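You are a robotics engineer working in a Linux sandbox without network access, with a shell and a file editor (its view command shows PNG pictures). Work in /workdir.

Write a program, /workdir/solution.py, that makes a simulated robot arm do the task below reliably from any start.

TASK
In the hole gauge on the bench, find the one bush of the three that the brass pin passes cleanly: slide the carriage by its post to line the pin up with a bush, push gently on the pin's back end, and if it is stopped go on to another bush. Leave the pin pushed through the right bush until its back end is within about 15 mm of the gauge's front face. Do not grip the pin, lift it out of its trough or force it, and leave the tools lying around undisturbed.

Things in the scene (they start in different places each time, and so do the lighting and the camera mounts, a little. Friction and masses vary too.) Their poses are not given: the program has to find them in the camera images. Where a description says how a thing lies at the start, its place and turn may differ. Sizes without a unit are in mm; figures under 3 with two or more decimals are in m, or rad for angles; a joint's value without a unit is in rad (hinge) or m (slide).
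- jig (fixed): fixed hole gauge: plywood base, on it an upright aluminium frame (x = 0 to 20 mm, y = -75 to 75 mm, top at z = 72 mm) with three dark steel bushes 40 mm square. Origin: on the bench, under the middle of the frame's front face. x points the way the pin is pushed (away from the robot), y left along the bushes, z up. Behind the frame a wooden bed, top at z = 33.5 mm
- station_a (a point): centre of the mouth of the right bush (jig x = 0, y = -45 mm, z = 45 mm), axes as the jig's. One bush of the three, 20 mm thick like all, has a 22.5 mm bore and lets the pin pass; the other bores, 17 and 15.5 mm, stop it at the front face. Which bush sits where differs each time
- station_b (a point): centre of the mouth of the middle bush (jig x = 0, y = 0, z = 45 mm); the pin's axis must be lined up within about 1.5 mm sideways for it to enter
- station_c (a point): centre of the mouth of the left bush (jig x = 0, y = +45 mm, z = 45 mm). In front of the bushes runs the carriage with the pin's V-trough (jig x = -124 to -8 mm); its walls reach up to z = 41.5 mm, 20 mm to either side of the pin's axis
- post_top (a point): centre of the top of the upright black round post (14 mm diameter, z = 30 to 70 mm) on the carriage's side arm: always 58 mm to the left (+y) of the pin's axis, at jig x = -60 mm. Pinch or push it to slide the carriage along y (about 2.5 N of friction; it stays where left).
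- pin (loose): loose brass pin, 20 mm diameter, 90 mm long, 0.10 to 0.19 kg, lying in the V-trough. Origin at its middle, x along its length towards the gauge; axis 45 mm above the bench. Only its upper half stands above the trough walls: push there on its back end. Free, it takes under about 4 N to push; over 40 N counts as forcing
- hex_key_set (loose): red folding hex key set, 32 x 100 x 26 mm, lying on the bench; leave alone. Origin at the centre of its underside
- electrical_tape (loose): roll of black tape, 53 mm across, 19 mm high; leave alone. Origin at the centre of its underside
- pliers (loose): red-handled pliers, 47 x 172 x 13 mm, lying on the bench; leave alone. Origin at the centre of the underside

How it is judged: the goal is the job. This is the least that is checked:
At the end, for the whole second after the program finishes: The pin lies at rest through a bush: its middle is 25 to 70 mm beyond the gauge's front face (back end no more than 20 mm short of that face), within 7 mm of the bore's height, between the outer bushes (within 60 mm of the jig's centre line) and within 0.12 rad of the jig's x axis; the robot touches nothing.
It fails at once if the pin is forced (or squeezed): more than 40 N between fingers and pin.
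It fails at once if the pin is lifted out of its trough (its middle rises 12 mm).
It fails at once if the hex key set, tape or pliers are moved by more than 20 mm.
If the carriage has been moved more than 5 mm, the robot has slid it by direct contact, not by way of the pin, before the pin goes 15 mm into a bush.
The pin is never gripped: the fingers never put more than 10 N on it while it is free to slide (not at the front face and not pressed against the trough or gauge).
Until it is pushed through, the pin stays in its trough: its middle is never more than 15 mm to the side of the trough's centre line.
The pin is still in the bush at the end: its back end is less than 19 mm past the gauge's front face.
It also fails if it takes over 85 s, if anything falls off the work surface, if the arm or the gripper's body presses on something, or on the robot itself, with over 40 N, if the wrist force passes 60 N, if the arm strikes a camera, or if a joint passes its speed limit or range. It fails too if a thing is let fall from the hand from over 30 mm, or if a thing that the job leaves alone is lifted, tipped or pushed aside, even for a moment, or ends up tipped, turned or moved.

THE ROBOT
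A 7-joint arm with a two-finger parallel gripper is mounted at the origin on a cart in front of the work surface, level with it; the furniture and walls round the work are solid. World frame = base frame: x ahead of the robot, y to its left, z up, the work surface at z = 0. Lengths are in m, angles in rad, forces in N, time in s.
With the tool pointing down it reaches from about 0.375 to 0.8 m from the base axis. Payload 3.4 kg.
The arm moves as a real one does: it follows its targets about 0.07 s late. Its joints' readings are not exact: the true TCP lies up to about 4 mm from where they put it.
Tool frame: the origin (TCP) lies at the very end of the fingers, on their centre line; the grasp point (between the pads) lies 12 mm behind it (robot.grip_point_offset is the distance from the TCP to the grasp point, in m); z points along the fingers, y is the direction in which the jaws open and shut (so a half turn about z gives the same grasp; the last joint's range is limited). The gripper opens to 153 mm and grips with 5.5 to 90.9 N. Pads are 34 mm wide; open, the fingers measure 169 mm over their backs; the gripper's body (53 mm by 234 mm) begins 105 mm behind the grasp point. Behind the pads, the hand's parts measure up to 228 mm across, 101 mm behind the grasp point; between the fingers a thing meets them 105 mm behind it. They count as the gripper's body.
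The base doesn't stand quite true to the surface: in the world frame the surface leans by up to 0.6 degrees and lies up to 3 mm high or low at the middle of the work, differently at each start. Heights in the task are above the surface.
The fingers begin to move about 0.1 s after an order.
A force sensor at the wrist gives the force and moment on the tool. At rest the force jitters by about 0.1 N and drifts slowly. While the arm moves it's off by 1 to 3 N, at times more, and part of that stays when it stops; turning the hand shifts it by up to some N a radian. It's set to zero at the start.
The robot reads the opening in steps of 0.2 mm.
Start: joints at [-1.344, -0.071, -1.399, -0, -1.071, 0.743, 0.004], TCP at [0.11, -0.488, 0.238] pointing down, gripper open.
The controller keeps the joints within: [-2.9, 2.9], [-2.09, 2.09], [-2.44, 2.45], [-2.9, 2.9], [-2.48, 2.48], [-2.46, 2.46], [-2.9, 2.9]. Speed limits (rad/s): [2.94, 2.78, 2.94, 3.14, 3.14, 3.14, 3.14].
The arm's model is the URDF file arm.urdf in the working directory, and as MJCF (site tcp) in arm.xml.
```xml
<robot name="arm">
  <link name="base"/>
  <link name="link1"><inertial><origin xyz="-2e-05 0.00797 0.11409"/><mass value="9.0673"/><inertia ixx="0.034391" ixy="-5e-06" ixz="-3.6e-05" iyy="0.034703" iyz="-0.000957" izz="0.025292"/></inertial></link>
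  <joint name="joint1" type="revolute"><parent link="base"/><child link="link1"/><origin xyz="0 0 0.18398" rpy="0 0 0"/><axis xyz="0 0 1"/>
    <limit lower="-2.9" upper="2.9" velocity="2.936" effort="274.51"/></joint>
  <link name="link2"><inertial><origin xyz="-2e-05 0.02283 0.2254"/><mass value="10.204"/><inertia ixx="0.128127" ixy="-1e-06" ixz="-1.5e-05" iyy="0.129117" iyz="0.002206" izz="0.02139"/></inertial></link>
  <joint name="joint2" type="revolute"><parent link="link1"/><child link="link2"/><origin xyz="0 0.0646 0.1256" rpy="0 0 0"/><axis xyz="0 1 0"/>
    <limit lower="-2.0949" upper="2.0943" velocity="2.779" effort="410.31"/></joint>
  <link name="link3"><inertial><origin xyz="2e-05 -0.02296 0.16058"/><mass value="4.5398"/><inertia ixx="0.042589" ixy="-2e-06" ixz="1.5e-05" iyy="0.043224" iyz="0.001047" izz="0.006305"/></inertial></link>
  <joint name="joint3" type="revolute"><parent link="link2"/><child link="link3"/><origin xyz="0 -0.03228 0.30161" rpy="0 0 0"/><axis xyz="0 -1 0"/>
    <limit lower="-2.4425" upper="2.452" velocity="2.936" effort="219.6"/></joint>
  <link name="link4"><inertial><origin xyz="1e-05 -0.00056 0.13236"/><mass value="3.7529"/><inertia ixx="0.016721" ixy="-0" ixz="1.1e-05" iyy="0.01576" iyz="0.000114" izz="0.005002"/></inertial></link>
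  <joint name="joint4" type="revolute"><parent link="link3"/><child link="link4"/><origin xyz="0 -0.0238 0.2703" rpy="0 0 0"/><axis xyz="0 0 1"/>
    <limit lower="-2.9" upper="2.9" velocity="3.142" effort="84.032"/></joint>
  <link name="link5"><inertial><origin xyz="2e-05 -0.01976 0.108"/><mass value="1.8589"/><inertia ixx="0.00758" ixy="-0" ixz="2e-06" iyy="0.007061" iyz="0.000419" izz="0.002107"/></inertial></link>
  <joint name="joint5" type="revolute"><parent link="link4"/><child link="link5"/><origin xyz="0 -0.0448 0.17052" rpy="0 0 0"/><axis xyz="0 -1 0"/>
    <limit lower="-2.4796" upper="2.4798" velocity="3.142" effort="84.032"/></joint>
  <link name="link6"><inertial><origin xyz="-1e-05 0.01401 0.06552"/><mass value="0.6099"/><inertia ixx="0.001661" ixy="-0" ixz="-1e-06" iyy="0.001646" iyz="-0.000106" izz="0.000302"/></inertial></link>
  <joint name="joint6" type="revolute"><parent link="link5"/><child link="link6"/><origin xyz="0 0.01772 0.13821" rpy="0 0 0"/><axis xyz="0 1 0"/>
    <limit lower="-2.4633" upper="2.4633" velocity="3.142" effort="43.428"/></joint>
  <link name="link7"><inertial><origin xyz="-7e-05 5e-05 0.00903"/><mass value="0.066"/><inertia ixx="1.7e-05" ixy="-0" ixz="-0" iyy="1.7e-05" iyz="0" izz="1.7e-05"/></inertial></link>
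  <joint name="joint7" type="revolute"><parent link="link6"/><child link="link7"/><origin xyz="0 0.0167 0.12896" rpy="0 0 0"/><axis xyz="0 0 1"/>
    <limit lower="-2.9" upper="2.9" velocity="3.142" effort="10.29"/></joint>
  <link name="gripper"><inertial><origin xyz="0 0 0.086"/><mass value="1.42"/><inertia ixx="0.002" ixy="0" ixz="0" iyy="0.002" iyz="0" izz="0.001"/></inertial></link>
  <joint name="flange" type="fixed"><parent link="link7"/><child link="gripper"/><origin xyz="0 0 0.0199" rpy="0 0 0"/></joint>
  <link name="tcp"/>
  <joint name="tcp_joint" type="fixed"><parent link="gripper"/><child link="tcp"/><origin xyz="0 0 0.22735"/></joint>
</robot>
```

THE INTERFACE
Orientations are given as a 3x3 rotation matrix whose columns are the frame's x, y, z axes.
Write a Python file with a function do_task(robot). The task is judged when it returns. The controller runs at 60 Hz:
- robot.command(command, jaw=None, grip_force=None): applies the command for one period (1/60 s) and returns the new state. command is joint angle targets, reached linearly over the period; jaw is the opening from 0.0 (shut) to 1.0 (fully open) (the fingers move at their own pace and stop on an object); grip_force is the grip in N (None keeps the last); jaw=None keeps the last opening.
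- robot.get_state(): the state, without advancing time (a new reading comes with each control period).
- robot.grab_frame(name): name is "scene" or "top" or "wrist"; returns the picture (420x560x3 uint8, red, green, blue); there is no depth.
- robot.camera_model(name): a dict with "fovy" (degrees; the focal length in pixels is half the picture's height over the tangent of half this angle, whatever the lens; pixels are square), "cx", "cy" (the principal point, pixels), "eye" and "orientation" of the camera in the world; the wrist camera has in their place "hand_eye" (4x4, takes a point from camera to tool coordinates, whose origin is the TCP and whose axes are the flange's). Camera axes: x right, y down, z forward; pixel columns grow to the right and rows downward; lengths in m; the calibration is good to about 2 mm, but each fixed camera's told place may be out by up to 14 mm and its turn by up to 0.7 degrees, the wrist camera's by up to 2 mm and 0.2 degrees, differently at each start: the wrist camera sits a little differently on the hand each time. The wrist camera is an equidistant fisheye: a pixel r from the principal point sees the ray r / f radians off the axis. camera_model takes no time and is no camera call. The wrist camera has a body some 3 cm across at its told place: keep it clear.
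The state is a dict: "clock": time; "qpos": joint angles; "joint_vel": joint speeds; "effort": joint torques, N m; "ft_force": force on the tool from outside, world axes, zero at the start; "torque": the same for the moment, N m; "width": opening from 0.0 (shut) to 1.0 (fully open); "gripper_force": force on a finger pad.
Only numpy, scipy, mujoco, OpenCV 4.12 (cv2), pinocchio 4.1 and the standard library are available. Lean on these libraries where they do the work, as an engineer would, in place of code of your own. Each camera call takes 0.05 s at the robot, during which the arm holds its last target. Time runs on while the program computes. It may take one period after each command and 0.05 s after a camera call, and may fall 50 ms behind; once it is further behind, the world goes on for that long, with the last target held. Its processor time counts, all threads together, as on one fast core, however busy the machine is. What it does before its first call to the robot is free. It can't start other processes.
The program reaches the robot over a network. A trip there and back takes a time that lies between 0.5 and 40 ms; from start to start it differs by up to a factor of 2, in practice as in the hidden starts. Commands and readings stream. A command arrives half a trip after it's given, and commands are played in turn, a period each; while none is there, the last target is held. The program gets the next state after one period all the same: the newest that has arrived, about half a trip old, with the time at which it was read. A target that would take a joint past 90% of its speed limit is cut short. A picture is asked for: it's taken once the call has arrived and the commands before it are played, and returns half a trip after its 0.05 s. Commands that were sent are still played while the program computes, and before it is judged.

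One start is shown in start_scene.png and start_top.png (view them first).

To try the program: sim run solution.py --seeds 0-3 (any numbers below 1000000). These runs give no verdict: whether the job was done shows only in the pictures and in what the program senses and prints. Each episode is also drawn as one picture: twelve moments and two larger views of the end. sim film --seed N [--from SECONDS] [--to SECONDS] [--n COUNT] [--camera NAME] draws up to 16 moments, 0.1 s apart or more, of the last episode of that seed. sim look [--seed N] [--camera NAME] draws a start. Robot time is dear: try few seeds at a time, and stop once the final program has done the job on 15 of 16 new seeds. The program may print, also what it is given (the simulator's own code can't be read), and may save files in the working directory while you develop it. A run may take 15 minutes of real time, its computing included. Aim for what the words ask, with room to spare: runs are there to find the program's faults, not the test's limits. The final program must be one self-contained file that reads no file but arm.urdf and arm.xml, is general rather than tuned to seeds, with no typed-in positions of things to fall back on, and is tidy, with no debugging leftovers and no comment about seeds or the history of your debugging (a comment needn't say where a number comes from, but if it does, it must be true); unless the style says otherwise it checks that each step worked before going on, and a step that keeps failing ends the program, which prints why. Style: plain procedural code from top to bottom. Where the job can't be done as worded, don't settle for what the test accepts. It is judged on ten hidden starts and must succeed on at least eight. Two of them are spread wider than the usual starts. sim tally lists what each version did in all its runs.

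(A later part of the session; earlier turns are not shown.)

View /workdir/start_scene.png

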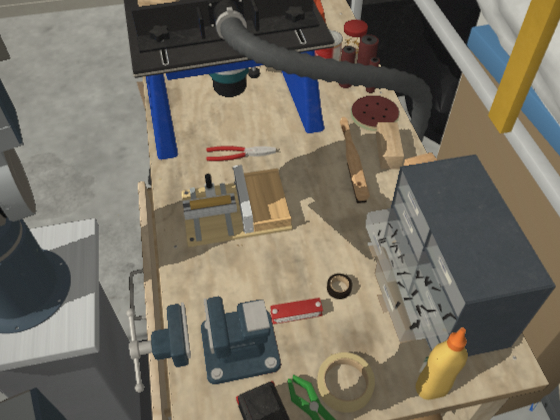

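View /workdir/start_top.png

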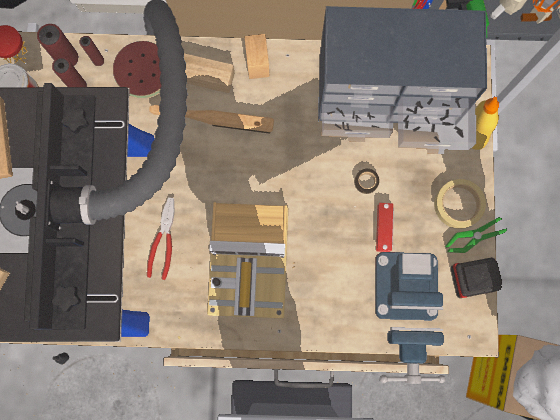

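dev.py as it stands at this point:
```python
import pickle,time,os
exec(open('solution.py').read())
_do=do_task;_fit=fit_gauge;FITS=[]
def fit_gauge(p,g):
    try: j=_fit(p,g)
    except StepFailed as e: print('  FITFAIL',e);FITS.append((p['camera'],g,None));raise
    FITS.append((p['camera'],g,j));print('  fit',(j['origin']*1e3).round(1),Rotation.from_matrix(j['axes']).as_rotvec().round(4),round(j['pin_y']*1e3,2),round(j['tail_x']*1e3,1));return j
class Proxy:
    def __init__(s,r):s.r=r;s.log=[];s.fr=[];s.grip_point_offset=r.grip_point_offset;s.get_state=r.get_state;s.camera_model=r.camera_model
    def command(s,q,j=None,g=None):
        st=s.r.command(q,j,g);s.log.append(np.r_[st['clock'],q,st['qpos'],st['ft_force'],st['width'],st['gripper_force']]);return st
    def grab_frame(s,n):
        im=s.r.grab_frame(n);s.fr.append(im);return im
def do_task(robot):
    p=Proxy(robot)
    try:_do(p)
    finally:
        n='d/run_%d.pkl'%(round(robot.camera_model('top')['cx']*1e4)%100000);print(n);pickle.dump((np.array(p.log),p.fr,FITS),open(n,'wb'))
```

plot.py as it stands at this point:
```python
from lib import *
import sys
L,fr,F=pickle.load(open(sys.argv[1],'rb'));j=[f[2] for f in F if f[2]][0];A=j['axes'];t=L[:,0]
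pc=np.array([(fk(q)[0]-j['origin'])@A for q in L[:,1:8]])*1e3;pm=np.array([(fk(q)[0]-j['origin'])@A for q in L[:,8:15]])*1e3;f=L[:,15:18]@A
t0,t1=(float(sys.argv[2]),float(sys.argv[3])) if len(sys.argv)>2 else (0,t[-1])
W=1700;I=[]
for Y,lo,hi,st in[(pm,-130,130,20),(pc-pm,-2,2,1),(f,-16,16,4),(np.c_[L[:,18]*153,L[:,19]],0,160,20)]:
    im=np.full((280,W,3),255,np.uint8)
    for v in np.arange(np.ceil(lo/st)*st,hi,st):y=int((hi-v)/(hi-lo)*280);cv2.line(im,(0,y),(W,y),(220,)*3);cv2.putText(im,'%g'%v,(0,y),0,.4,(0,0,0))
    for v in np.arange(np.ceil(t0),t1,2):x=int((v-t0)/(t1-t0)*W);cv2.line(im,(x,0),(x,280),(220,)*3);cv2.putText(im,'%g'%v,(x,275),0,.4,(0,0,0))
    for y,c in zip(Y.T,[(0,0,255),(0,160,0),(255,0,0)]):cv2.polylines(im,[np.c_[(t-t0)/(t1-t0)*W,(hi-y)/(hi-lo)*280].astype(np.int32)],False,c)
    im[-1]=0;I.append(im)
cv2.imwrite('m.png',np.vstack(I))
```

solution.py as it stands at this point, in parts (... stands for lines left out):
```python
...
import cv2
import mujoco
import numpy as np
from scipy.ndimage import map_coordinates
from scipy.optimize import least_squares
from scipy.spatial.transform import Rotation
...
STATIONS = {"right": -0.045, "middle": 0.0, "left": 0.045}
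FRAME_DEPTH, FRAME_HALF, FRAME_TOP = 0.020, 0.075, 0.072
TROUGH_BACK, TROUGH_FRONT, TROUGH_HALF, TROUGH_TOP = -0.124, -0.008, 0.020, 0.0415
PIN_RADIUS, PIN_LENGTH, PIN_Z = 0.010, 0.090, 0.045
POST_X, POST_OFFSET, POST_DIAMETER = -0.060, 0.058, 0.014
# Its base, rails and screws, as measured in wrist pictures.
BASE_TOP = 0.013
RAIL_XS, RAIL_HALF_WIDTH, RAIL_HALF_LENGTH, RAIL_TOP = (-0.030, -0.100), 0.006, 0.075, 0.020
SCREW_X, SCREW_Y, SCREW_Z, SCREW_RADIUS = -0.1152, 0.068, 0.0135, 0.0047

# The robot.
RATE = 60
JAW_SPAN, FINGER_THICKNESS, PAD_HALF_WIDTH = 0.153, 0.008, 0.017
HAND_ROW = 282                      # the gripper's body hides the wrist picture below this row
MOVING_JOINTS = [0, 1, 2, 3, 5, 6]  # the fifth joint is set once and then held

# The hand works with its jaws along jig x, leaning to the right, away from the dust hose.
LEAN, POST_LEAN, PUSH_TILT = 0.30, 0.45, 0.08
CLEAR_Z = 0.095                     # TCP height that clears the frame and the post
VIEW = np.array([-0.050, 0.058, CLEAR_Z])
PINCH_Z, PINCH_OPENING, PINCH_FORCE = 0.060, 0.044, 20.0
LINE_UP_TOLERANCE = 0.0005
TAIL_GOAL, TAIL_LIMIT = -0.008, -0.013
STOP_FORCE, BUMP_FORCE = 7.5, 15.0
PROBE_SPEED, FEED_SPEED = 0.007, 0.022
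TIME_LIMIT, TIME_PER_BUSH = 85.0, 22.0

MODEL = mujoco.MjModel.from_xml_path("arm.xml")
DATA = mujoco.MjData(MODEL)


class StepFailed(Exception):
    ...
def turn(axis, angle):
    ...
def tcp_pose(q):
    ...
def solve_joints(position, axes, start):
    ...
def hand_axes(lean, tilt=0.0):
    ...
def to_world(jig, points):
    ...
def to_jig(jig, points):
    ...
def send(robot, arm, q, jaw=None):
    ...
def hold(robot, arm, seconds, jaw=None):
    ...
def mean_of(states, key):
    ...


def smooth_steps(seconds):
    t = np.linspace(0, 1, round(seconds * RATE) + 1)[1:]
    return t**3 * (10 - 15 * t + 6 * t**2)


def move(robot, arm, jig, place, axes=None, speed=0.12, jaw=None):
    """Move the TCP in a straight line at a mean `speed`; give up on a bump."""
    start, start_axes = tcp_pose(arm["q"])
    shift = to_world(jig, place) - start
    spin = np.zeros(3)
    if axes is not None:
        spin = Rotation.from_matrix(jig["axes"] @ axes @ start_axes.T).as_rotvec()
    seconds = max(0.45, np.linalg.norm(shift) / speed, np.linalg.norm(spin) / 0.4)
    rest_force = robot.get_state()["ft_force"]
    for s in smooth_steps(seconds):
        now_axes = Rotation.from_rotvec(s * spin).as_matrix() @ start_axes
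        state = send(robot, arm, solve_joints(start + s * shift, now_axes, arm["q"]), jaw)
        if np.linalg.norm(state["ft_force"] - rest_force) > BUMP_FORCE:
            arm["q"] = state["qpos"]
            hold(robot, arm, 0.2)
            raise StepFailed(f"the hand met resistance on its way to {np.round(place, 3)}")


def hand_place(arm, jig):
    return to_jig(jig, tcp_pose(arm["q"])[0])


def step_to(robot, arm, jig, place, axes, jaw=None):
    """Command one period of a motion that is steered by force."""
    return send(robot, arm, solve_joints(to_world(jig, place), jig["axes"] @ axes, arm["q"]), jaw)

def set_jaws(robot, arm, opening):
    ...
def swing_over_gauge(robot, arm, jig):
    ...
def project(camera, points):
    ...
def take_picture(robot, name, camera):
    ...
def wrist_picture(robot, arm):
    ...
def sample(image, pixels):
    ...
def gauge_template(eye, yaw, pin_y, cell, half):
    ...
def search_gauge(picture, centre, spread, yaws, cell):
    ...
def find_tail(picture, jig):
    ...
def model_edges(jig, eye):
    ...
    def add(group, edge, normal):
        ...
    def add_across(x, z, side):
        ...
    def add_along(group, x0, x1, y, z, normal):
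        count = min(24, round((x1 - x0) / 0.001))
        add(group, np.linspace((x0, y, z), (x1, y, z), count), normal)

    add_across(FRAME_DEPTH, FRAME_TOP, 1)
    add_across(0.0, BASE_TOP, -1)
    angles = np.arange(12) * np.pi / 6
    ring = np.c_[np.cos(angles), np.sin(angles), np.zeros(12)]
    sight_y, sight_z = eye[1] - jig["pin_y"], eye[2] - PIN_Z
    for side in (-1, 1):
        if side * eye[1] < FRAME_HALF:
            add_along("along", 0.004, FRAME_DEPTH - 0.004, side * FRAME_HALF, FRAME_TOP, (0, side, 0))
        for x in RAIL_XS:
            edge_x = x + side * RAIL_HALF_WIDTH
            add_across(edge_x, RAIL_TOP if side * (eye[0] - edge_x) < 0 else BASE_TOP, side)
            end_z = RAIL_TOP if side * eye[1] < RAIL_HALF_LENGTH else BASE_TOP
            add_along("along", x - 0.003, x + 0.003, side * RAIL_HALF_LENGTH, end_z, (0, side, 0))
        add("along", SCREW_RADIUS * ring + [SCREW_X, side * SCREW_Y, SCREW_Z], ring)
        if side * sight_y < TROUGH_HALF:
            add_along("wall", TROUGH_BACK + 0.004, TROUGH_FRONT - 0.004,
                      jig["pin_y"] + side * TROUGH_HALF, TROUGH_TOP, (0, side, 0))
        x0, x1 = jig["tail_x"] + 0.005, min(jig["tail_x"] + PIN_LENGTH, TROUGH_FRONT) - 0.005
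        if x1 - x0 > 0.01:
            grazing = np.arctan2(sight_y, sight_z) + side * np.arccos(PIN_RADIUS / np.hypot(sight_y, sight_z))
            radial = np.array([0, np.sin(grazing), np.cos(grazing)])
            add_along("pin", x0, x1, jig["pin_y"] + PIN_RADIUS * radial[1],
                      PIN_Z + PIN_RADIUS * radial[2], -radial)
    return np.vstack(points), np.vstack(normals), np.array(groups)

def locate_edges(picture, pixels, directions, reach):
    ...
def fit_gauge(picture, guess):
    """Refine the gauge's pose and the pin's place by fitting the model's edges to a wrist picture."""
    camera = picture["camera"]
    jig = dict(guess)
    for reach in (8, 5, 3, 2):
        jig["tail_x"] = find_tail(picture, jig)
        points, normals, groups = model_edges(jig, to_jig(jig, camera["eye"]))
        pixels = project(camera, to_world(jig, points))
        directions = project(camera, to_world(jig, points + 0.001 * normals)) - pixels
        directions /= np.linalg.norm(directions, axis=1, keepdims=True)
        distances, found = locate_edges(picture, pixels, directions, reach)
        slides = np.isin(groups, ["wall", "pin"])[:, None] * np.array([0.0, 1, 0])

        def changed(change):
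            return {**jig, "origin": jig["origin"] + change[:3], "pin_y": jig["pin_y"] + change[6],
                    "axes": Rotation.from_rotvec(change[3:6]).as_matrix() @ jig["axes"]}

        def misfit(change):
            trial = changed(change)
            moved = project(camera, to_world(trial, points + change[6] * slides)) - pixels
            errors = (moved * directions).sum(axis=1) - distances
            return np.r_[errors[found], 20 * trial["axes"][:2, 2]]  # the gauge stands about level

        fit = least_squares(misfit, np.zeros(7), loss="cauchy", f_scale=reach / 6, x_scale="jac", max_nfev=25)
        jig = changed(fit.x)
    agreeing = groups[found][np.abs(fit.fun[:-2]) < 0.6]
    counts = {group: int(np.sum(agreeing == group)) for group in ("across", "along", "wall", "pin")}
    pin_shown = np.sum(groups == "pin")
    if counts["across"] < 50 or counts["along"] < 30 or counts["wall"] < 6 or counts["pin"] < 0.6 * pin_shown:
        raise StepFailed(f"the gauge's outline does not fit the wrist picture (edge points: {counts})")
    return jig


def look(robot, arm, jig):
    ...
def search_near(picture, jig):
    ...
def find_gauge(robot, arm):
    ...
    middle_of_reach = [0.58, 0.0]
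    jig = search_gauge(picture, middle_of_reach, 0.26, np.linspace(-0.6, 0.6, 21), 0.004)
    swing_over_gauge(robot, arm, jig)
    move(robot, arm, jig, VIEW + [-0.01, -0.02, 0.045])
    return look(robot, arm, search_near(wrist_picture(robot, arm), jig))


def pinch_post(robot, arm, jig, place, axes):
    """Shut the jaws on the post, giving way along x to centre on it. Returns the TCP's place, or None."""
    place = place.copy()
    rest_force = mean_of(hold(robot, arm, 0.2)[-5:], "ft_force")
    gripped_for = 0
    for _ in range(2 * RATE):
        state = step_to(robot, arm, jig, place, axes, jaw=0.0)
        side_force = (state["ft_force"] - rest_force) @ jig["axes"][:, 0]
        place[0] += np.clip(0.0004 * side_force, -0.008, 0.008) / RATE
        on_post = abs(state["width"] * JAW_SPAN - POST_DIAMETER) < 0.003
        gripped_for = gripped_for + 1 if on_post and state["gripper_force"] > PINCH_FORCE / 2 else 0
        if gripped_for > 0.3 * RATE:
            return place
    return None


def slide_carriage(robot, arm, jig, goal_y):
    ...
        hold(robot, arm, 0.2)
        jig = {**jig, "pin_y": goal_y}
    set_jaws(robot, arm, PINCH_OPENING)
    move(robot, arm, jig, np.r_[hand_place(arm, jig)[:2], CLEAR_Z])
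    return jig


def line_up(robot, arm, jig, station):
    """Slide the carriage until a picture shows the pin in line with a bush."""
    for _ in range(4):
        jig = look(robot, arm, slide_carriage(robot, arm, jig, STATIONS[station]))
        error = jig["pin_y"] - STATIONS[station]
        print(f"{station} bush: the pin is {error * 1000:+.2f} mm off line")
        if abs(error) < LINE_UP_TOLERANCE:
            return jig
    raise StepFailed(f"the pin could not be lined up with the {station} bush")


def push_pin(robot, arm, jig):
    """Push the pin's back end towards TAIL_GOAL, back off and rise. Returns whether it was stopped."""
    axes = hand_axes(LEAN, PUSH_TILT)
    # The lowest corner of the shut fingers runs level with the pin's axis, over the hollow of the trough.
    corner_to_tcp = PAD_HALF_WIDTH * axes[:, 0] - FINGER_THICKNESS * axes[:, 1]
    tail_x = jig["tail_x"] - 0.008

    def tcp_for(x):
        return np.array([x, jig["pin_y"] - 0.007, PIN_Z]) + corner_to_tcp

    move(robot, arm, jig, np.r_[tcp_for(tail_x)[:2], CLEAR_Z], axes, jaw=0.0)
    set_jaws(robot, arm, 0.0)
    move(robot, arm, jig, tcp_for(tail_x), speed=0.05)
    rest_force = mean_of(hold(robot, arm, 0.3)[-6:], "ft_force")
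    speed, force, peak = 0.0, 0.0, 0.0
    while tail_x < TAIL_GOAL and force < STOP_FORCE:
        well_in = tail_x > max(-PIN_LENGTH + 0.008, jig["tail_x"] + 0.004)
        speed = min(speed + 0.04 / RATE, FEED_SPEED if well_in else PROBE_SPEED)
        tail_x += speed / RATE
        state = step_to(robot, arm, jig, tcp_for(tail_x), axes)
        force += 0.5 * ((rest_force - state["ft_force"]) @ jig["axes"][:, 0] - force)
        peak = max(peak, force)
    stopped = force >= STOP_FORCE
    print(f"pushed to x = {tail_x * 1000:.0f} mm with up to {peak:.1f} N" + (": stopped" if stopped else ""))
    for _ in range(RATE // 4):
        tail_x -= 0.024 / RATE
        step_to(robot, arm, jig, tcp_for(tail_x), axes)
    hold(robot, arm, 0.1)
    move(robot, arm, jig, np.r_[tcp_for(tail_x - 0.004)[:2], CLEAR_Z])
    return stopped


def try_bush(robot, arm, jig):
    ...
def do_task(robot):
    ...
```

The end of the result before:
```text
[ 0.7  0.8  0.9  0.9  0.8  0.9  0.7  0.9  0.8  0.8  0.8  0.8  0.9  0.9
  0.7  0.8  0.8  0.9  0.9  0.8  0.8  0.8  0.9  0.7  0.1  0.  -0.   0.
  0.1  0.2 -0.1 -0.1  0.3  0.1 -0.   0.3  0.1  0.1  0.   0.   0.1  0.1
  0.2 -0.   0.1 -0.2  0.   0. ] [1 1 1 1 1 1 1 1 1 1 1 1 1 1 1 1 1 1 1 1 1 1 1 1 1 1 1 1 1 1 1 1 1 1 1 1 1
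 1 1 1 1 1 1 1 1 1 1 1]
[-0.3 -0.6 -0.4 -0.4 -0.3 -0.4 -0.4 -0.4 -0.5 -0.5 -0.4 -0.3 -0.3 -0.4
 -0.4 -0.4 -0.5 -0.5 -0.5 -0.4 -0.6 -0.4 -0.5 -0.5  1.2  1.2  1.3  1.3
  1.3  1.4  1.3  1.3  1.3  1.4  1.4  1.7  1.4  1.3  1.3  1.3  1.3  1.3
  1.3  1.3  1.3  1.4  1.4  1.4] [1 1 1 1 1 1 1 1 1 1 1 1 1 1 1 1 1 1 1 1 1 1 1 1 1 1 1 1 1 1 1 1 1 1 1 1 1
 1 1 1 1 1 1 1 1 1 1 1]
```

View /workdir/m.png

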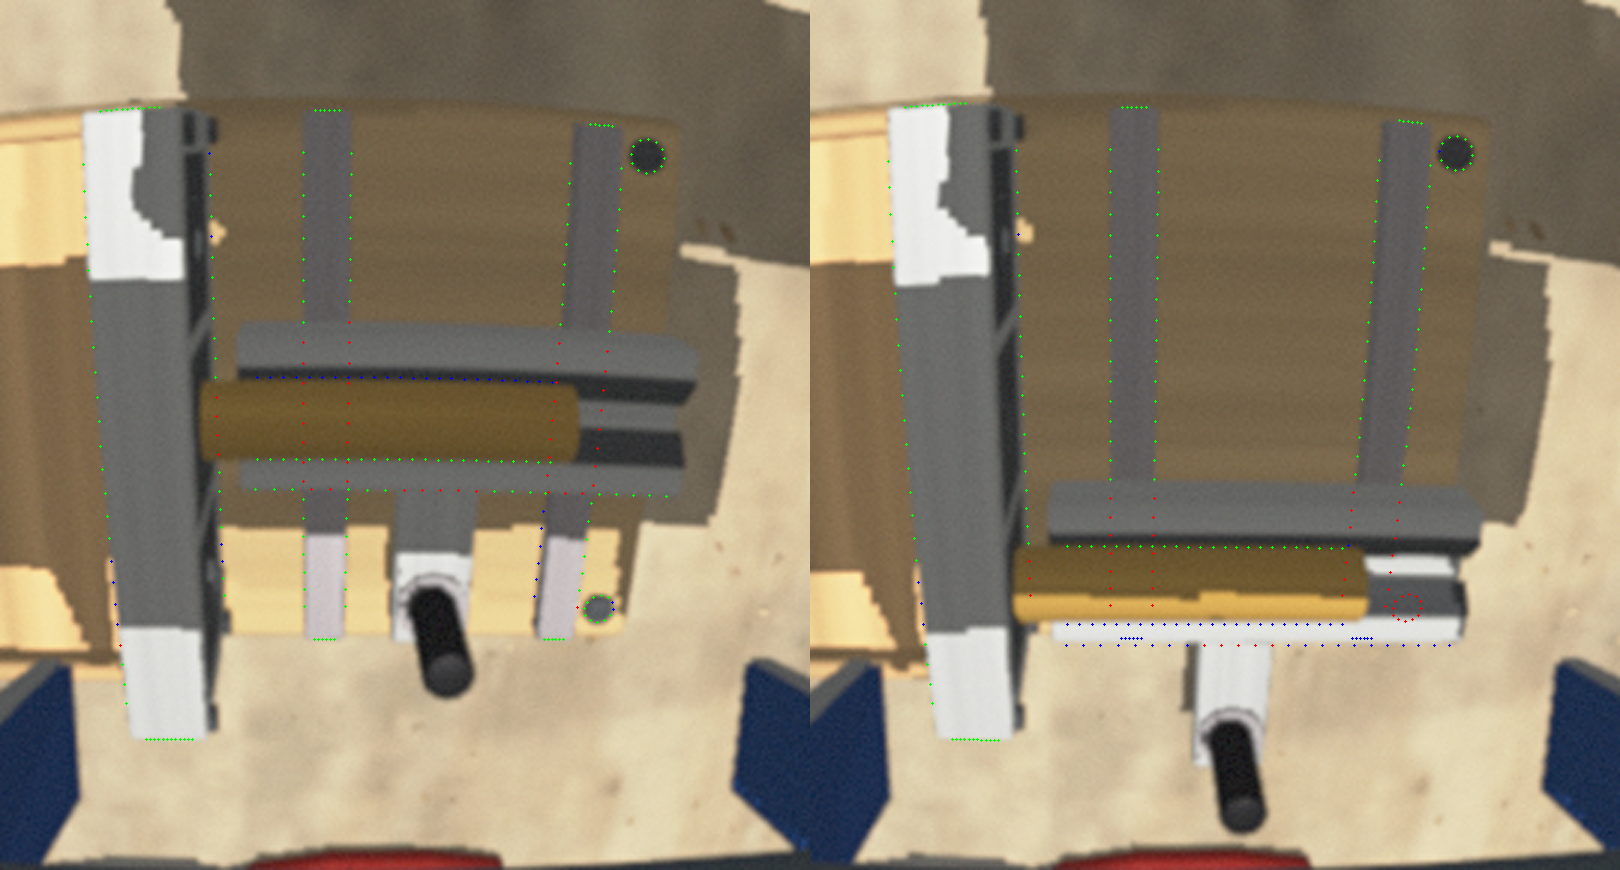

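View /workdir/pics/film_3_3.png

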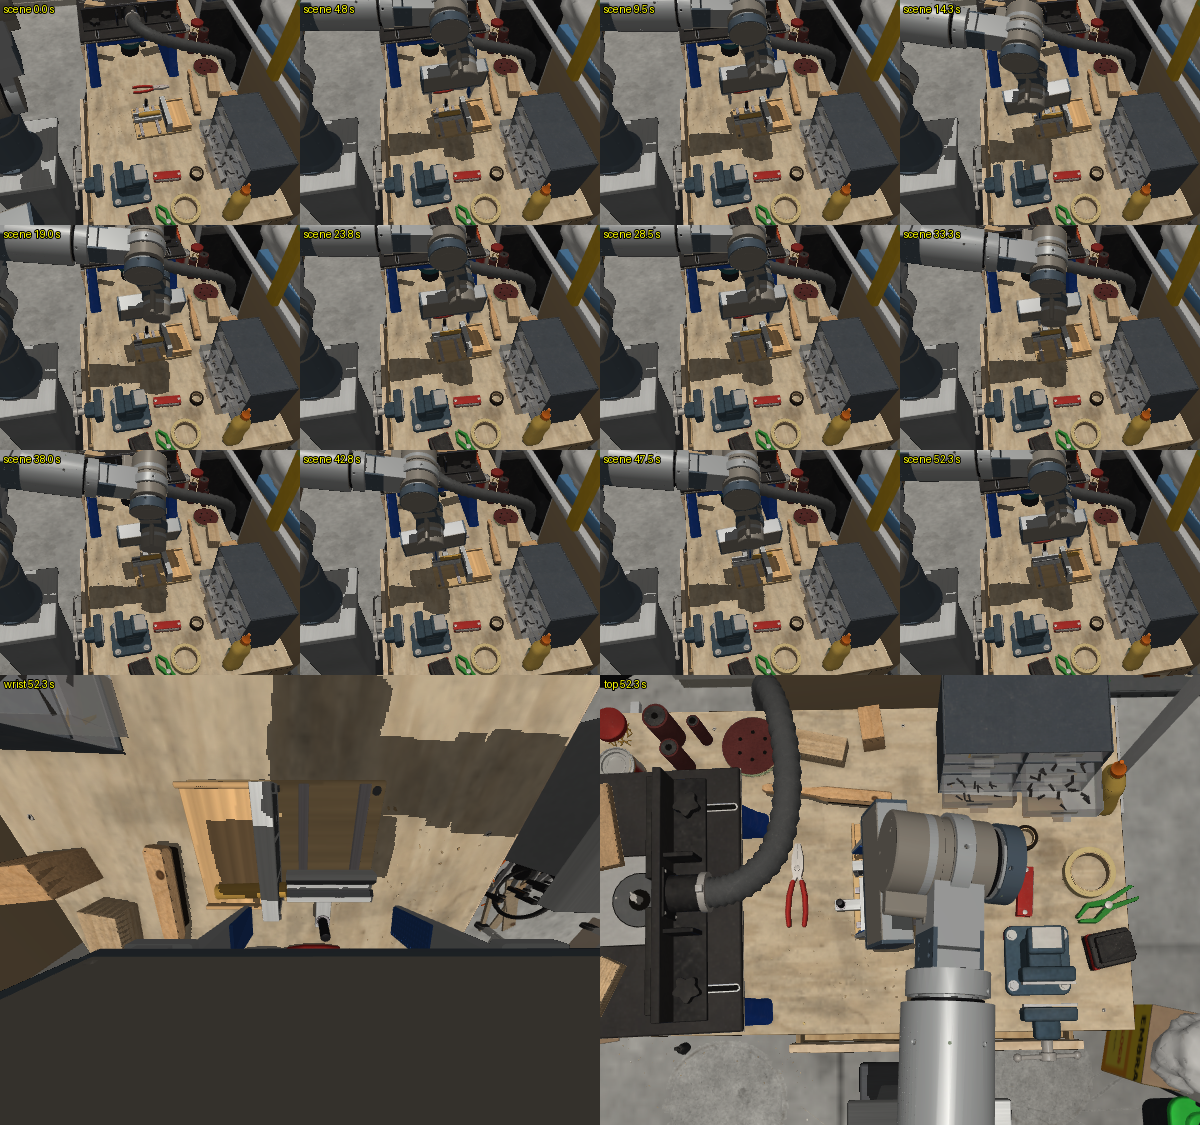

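```bash
cd /workdir; python3 - <<'E'
s=open('solution.py').read()
def rep(a,b):
    global s
    assert s.count(a)==1,a
    s=s.replace(a,b)
rep('''SCREW_RADIUS = -0.1152, 0.068, 0.0135, 0.0047
''','''SCREW_RADIUS = -0.1152, 0.068, 0.0135, 0.0047
PIN_SEEN_RADIUS = 0.0097            # the pin's outline looks a little slimmer than the pin is
''')
rep('''jig["pin_y"] + PIN_RADIUS * radial[1],
                      PIN_Z + PIN_RADIUS * radial[2], -radial)
    return np.vstack(points), np.vstack(normals), np.array(groups)
''','''jig["pin_y"] + PIN_SEEN_RADIUS * radial[1],
                      PIN_Z + PIN_SEEN_RADIUS * radial[2], -radial)
    points, normals, groups = np.vstack(points), np.vstack(normals), np.array(groups)
    # Leave out what lies under the carriage or behind it.
    ys, zs = points[:, 1], points[:, 2]
    ys_at_top = ys + (eye[1] - ys) * (TROUGH_TOP - zs) / (eye[2] - zs)
    aside = np.minimum(np.abs(ys - jig["pin_y"]), np.abs(ys_at_top - jig["pin_y"]))
    seen = (zs > RAIL_TOP) | (aside > TROUGH_HALF + 0.003)
    return points[seen], normals[seen], groups[seen]
''')
rep('''loss="cauchy", f_scale=reach / 6, x_scale="jac", max_nfev=25)''','''loss="cauchy", f_scale=reach / 4, x_scale="jac", max_nfev=25)''')
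rep("fit.fun[:-2]) < 0.6]","fit.fun[:-2]) < 0.9]")
rep('''def move(robot, arm, jig, place, axes=None, speed=0.12, jaw=None):
    """Move the TCP in a straight line at a mean `speed`; give up on a bump."""''','''def move(robot, arm, jig, place, axes=None, jaw=None):
    """Move the TCP in a straight line, gently enough not to set the arm swaying; give up on a bump."""''')
rep("max(0.45, np.linalg.norm(shift) / speed, np.linalg.norm(spin) / 0.4)","max(0.4, 4.2 * np.sqrt(np.linalg.norm(shift)), 2.3 * np.sqrt(np.linalg.norm(spin)))")
rep("move(robot, arm, jig, tcp_for(tail_x), speed=0.05)","move(robot, arm, jig, tcp_for(tail_x))")
rep("0.060, 0.044, 20.0","0.060, 0.036, 20.0")
rep("7.5, 15.0","6.5, 15.0")
rep("PROBE_SPEED, FEED_SPEED = 0.007, 0.022","PROBE_SPEED, FEED_SPEED, JAW_SPEED = 0.007, 0.022, 0.035")
rep('''def hand_place(arm, jig):
    return to_jig(jig, tcp_pose(arm["q"])[0])
''','''def tcp_place(jig, q):
    return to_jig(jig, tcp_pose(q)[0])
''')
a=s.index("def pinch_post");b=s.index("def line_up")
s=s[:a]+'''def give_way(jig, state, rest_force):
    """One period's TCP shift that eases the load on the post across the carriage's travel."""
    load = (state["ft_force"] - rest_force) @ jig["axes"]
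    return np.clip(0.0003 * load, -0.005, 0.005) * [1, 0, 1] / RATE


def pinch_post(robot, arm, jig, axes, rest_force):
    """Shut the jaws slowly on the post. Returns whether they hold it."""
    place = tcp_place(jig, arm["q"])
    held = 0
    for tick in range(2 * RATE):
        opening = max(0.0, PINCH_OPENING - JAW_SPEED * tick / RATE)
        state = step_to(robot, arm, jig, place, axes, jaw=opening / JAW_SPAN)
        place += give_way(jig, state, rest_force)
        on_post = abs(state["width"] * JAW_SPAN - POST_DIAMETER) < 0.003
        held = held + 1 if on_post and state["gripper_force"] > PINCH_FORCE / 2 else 0
        if held > 0.15 * RATE:
            return True
    return False


def drag_post(robot, arm, jig, axes, rest_force, distance):
    """Draw the held post along y, then make up what the arm's springiness has left over."""
    place = tcp_place(jig, arm["q"])
    state = robot.get_state()
    goal_y = tcp_place(jig, state["qpos"])[1] + distance
    shifts = distance * np.diff(smooth_steps(0.3 + 8 * np.sqrt(abs(distance))), prepend=0)
    for shift in np.r_[shifts, np.zeros(RATE // 6)]:
        place += give_way(jig, state, rest_force) + [0, shift, 0]
        state = step_to(robot, arm, jig, place, axes)
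        if np.linalg.norm(state["ft_force"] - rest_force) > BUMP_FORCE:
            print("the carriage resists")
            return
    for _ in range(round(1.5 * RATE)):
        error = goal_y - tcp_place(jig, state["qpos"])[1]
        if abs(error) < 0.0001:
            return
        place += give_way(jig, state, rest_force) + [0, 3 * error / RATE, 0]
        state = step_to(robot, arm, jig, place, axes)


def slide_carriage(robot, arm, jig, goal_y):
    """Pinch the post, slide the carriage to bring the pin to `goal_y`, let go and rise."""
    axes = hand_axes(POST_LEAN)
    place = np.array([POST_X, jig["pin_y"] + POST_OFFSET, PINCH_Z]) + robot.grip_point_offset * axes[:, 2]
    move(robot, arm, jig, np.r_[place[:2], CLEAR_Z], axes, jaw=PINCH_OPENING / JAW_SPAN)
    set_jaws(robot, arm, PINCH_OPENING)
    move(robot, arm, jig, place)
    rest_force = mean_of(hold(robot, arm, 0.25)[-5:], "ft_force")
    if pinch_post(robot, arm, jig, axes, rest_force):
        drag_post(robot, arm, jig, axes, rest_force, goal_y - jig["pin_y"])
    else:
        print("the pinch missed the post")
    set_jaws(robot, arm, PINCH_OPENING)
    end = tcp_place(jig, arm["q"])
    move(robot, arm, jig, np.r_[end[:2], CLEAR_Z])
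    return {**jig, "pin_y": jig["pin_y"] + end[1] - place[1]}


'''+s[b:]
open('solution.py','w').write(s)
E
cat > refit.py <<'E'
exec(open('solution.py').read())
import pickle,sys
class R:
    def __init__(s,im):s.im=im
    def grab_frame(s,n):return s.im
for f in sys.argv[1:]:
  L,fr,F=pickle.load(open(f,'rb'));fr=fr[2:];print(f)
  for (cam,g,j0),im in zip(F,fr):
    p=take_picture(R(im),'',cam)
    try:j=fit_gauge(p,g)
    except StepFailed as e:print(e);continue
    P,N,G=model_edges(j,to_jig(j,cam['eye']));px=project(cam,to_world(j,P));d=project(cam,to_world(j,P+N*1e-3))-px;d/=np.linalg.norm(d,axis=1)[:,None]
    e,ok=locate_edges(p,px,d,2)
    print((j['origin']*1e3).round(1),j['axes'][:2,2].round(4),round(j['pin_y']*1e3,2),round(j['tail_x']*1e3,1),{k:(int((ok&(G==k)&(abs(e)<.9)).sum()),round(float(np.median(e[ok&(G==k)])),2)) for k in ('across','along','wall','pin') if (ok&(G==k)).any()})
E
python3 refit.py d/run_46433.pkl; sim run dev.py --seeds 1,23
```

```text
d/run_46433.pkl
[599.1  67.4   0. ] [-0.0134 -0.0032] 11.68 -102.7 {'across': (92, -0.08), 'along': (71, 0.0), 'wall': (15, -0.71), 'pin': (48, -0.03)}
[5.991e+02 6.730e+01 2.000e-01] [-0.0136 -0.0045] -0.37 -102.7 {'across': (92, -0.06), 'along': (72, -0.01), 'wall': (14, -0.17), 'pin': (48, 0.01)}
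[5.992e+02 6.730e+01 4.000e-01] [-0.0137 -0.0036] -0.35 -90.2 {'across': (88, -0.11), 'along': (71, -0.02), 'wall': (14, -0.15), 'pin': (48, 0.04)}
[5.993e+02 6.720e+01 5.000e-01] [-0.0144 -0.006 ] -0.23 -89.7 {'across': (93, -0.08), 'along': (60, -0.04), 'wall': (14, 0.45), 'pin': (48, -0.01)}
[5.988e+02 6.730e+01 1.000e-01] [-0.0146 -0.0028] 44.08 -90.2 {'across': (99, -0.07), 'along': (48, -0.03), 'wall': (19, -0.07), 'pin': (48, -0.05)}
[598.8  67.3   0. ] [-0.0145 -0.0031] 44.29 -90.2 {'across': (101, -0.07), 'along': (47, -0.02), 'wall': (19, -0.13), 'pin': (48, 0.07)}
[5.993e+02 6.710e+01 2.000e-01] [-0.0151  0.0073] 44.61 -90.7 {'across': (104, -0.03), 'along': (36, 0.02), 'wall': (19, -0.17), 'pin': (48, 0.15)}
[5.991e+02 6.760e+01 3.000e-01] [-0.0141 -0.0011] 44.35 -90.2 {'across': (104, -0.06), 'along': (48, -0.03), 'wall': (19, -0.1), 'pin': (48, 0.0)}
[598.8  67.4  -0. ] [-0.0138 -0.0069] 44.44 -89.7 {'across': (100, -0.06), 'along': (48, -0.05), 'wall': (19, -0.13), 'pin': (48, -0.12)}
[ 5.988e+02  6.730e+01 -1.000e-01] [-0.0139 -0.0028] 44.63 -90.2 {'across': (99, -0.06), 'along': (48, -0.04), 'wall': (19, -0.18), 'pin': (48, -0.18)}
[5.992e+02 6.730e+01 4.000e-01] [-0.0144 -0.0057] 44.43 -9.2 {'across': (104, -0.09), 'along': (48, -0.03), 'wall': (19, 0.03)}
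seed 1: ran (45.06 s, 1.03 s of it while the program computed)
  peaks (forces smoothed over 0.04 s; joint_speed as a share of its limit): {'wrist_N': 9.33, 'joint_speed': 0.41}
  printed:
      fit [6.684e+02 1.184e+02 6.000e-01] [0.0023 0.0076 0.1703] -14.48 -111.2
      fit [6.683e+02 1.184e+02 5.000e-01] [0.003  0.0081 0.1706] 0.19 -111.7
    middle bush: the pin is +0.19 mm off line
    pushed to x = -89 mm with up to 6.7 N: stopped
      fit [6.682e+02 1.185e+02 2.000e-01] [0.0025 0.0086 0.1708] 0.1 -90.2
    the pin's back end is 90.2 mm from the front face
      fit [6.683e+02 1.184e+02 6.000e-01] [0.0021 0.0085 0.1706] -44.93 -89.7
    right bush: the pin is +0.07 mm off line
    pushed to x = -8 mm with up to 0.7 N
      fit [6.683e+02 1.185e+02 3.000e-01] [0.0041 0.0094 0.1709] -44.83 -9.2
    the pin's back end is 9.2 mm from the front face
    done: the pin is through the right bush
    d/run_46433.pkl
seed 23: ran (27.1 s, 0.72 s of it while the program computed)
  peaks (forces smoothed over 0.04 s; joint_speed as a share of its limit): {'wrist_N': 5.28, 'joint_speed': 0.41}
  printed:
      fit [470.8 126.6   4.8] [-0.0038 -0.0022  0.1789] -9.4 -103.2
      fit [470.8 126.5   4.8] [-0.0048 -0.0027  0.1789] -0.03 -103.7
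    middle bush: the pin is -0.03 mm off line
    pushed to x = -8 mm with up to 0.9 N
      fit [470.8 126.6   4.9] [-0.0037 -0.0025  0.1788] -0.18 -9.7
    the pin's back end is 9.7 mm from the front face
    done: the pin is through the middle bush
    d/run_46433.pkl
seed 1 drawn, picture: /workdir/pics/film_5_1.png
seed 23 drawn, picture: /workdir/pics/film_5_23.png
2 run
```

View /workdir/pics/film_5_1.png

View /workdir/pics/film_5_23.png

```bash
cd /workdir; python3 plot.py d/run_46433.pkl; sed -i "s/\['cx'\]\*1e4/['eye'][0]*1e6/" dev.py
```

View /workdir/m.png

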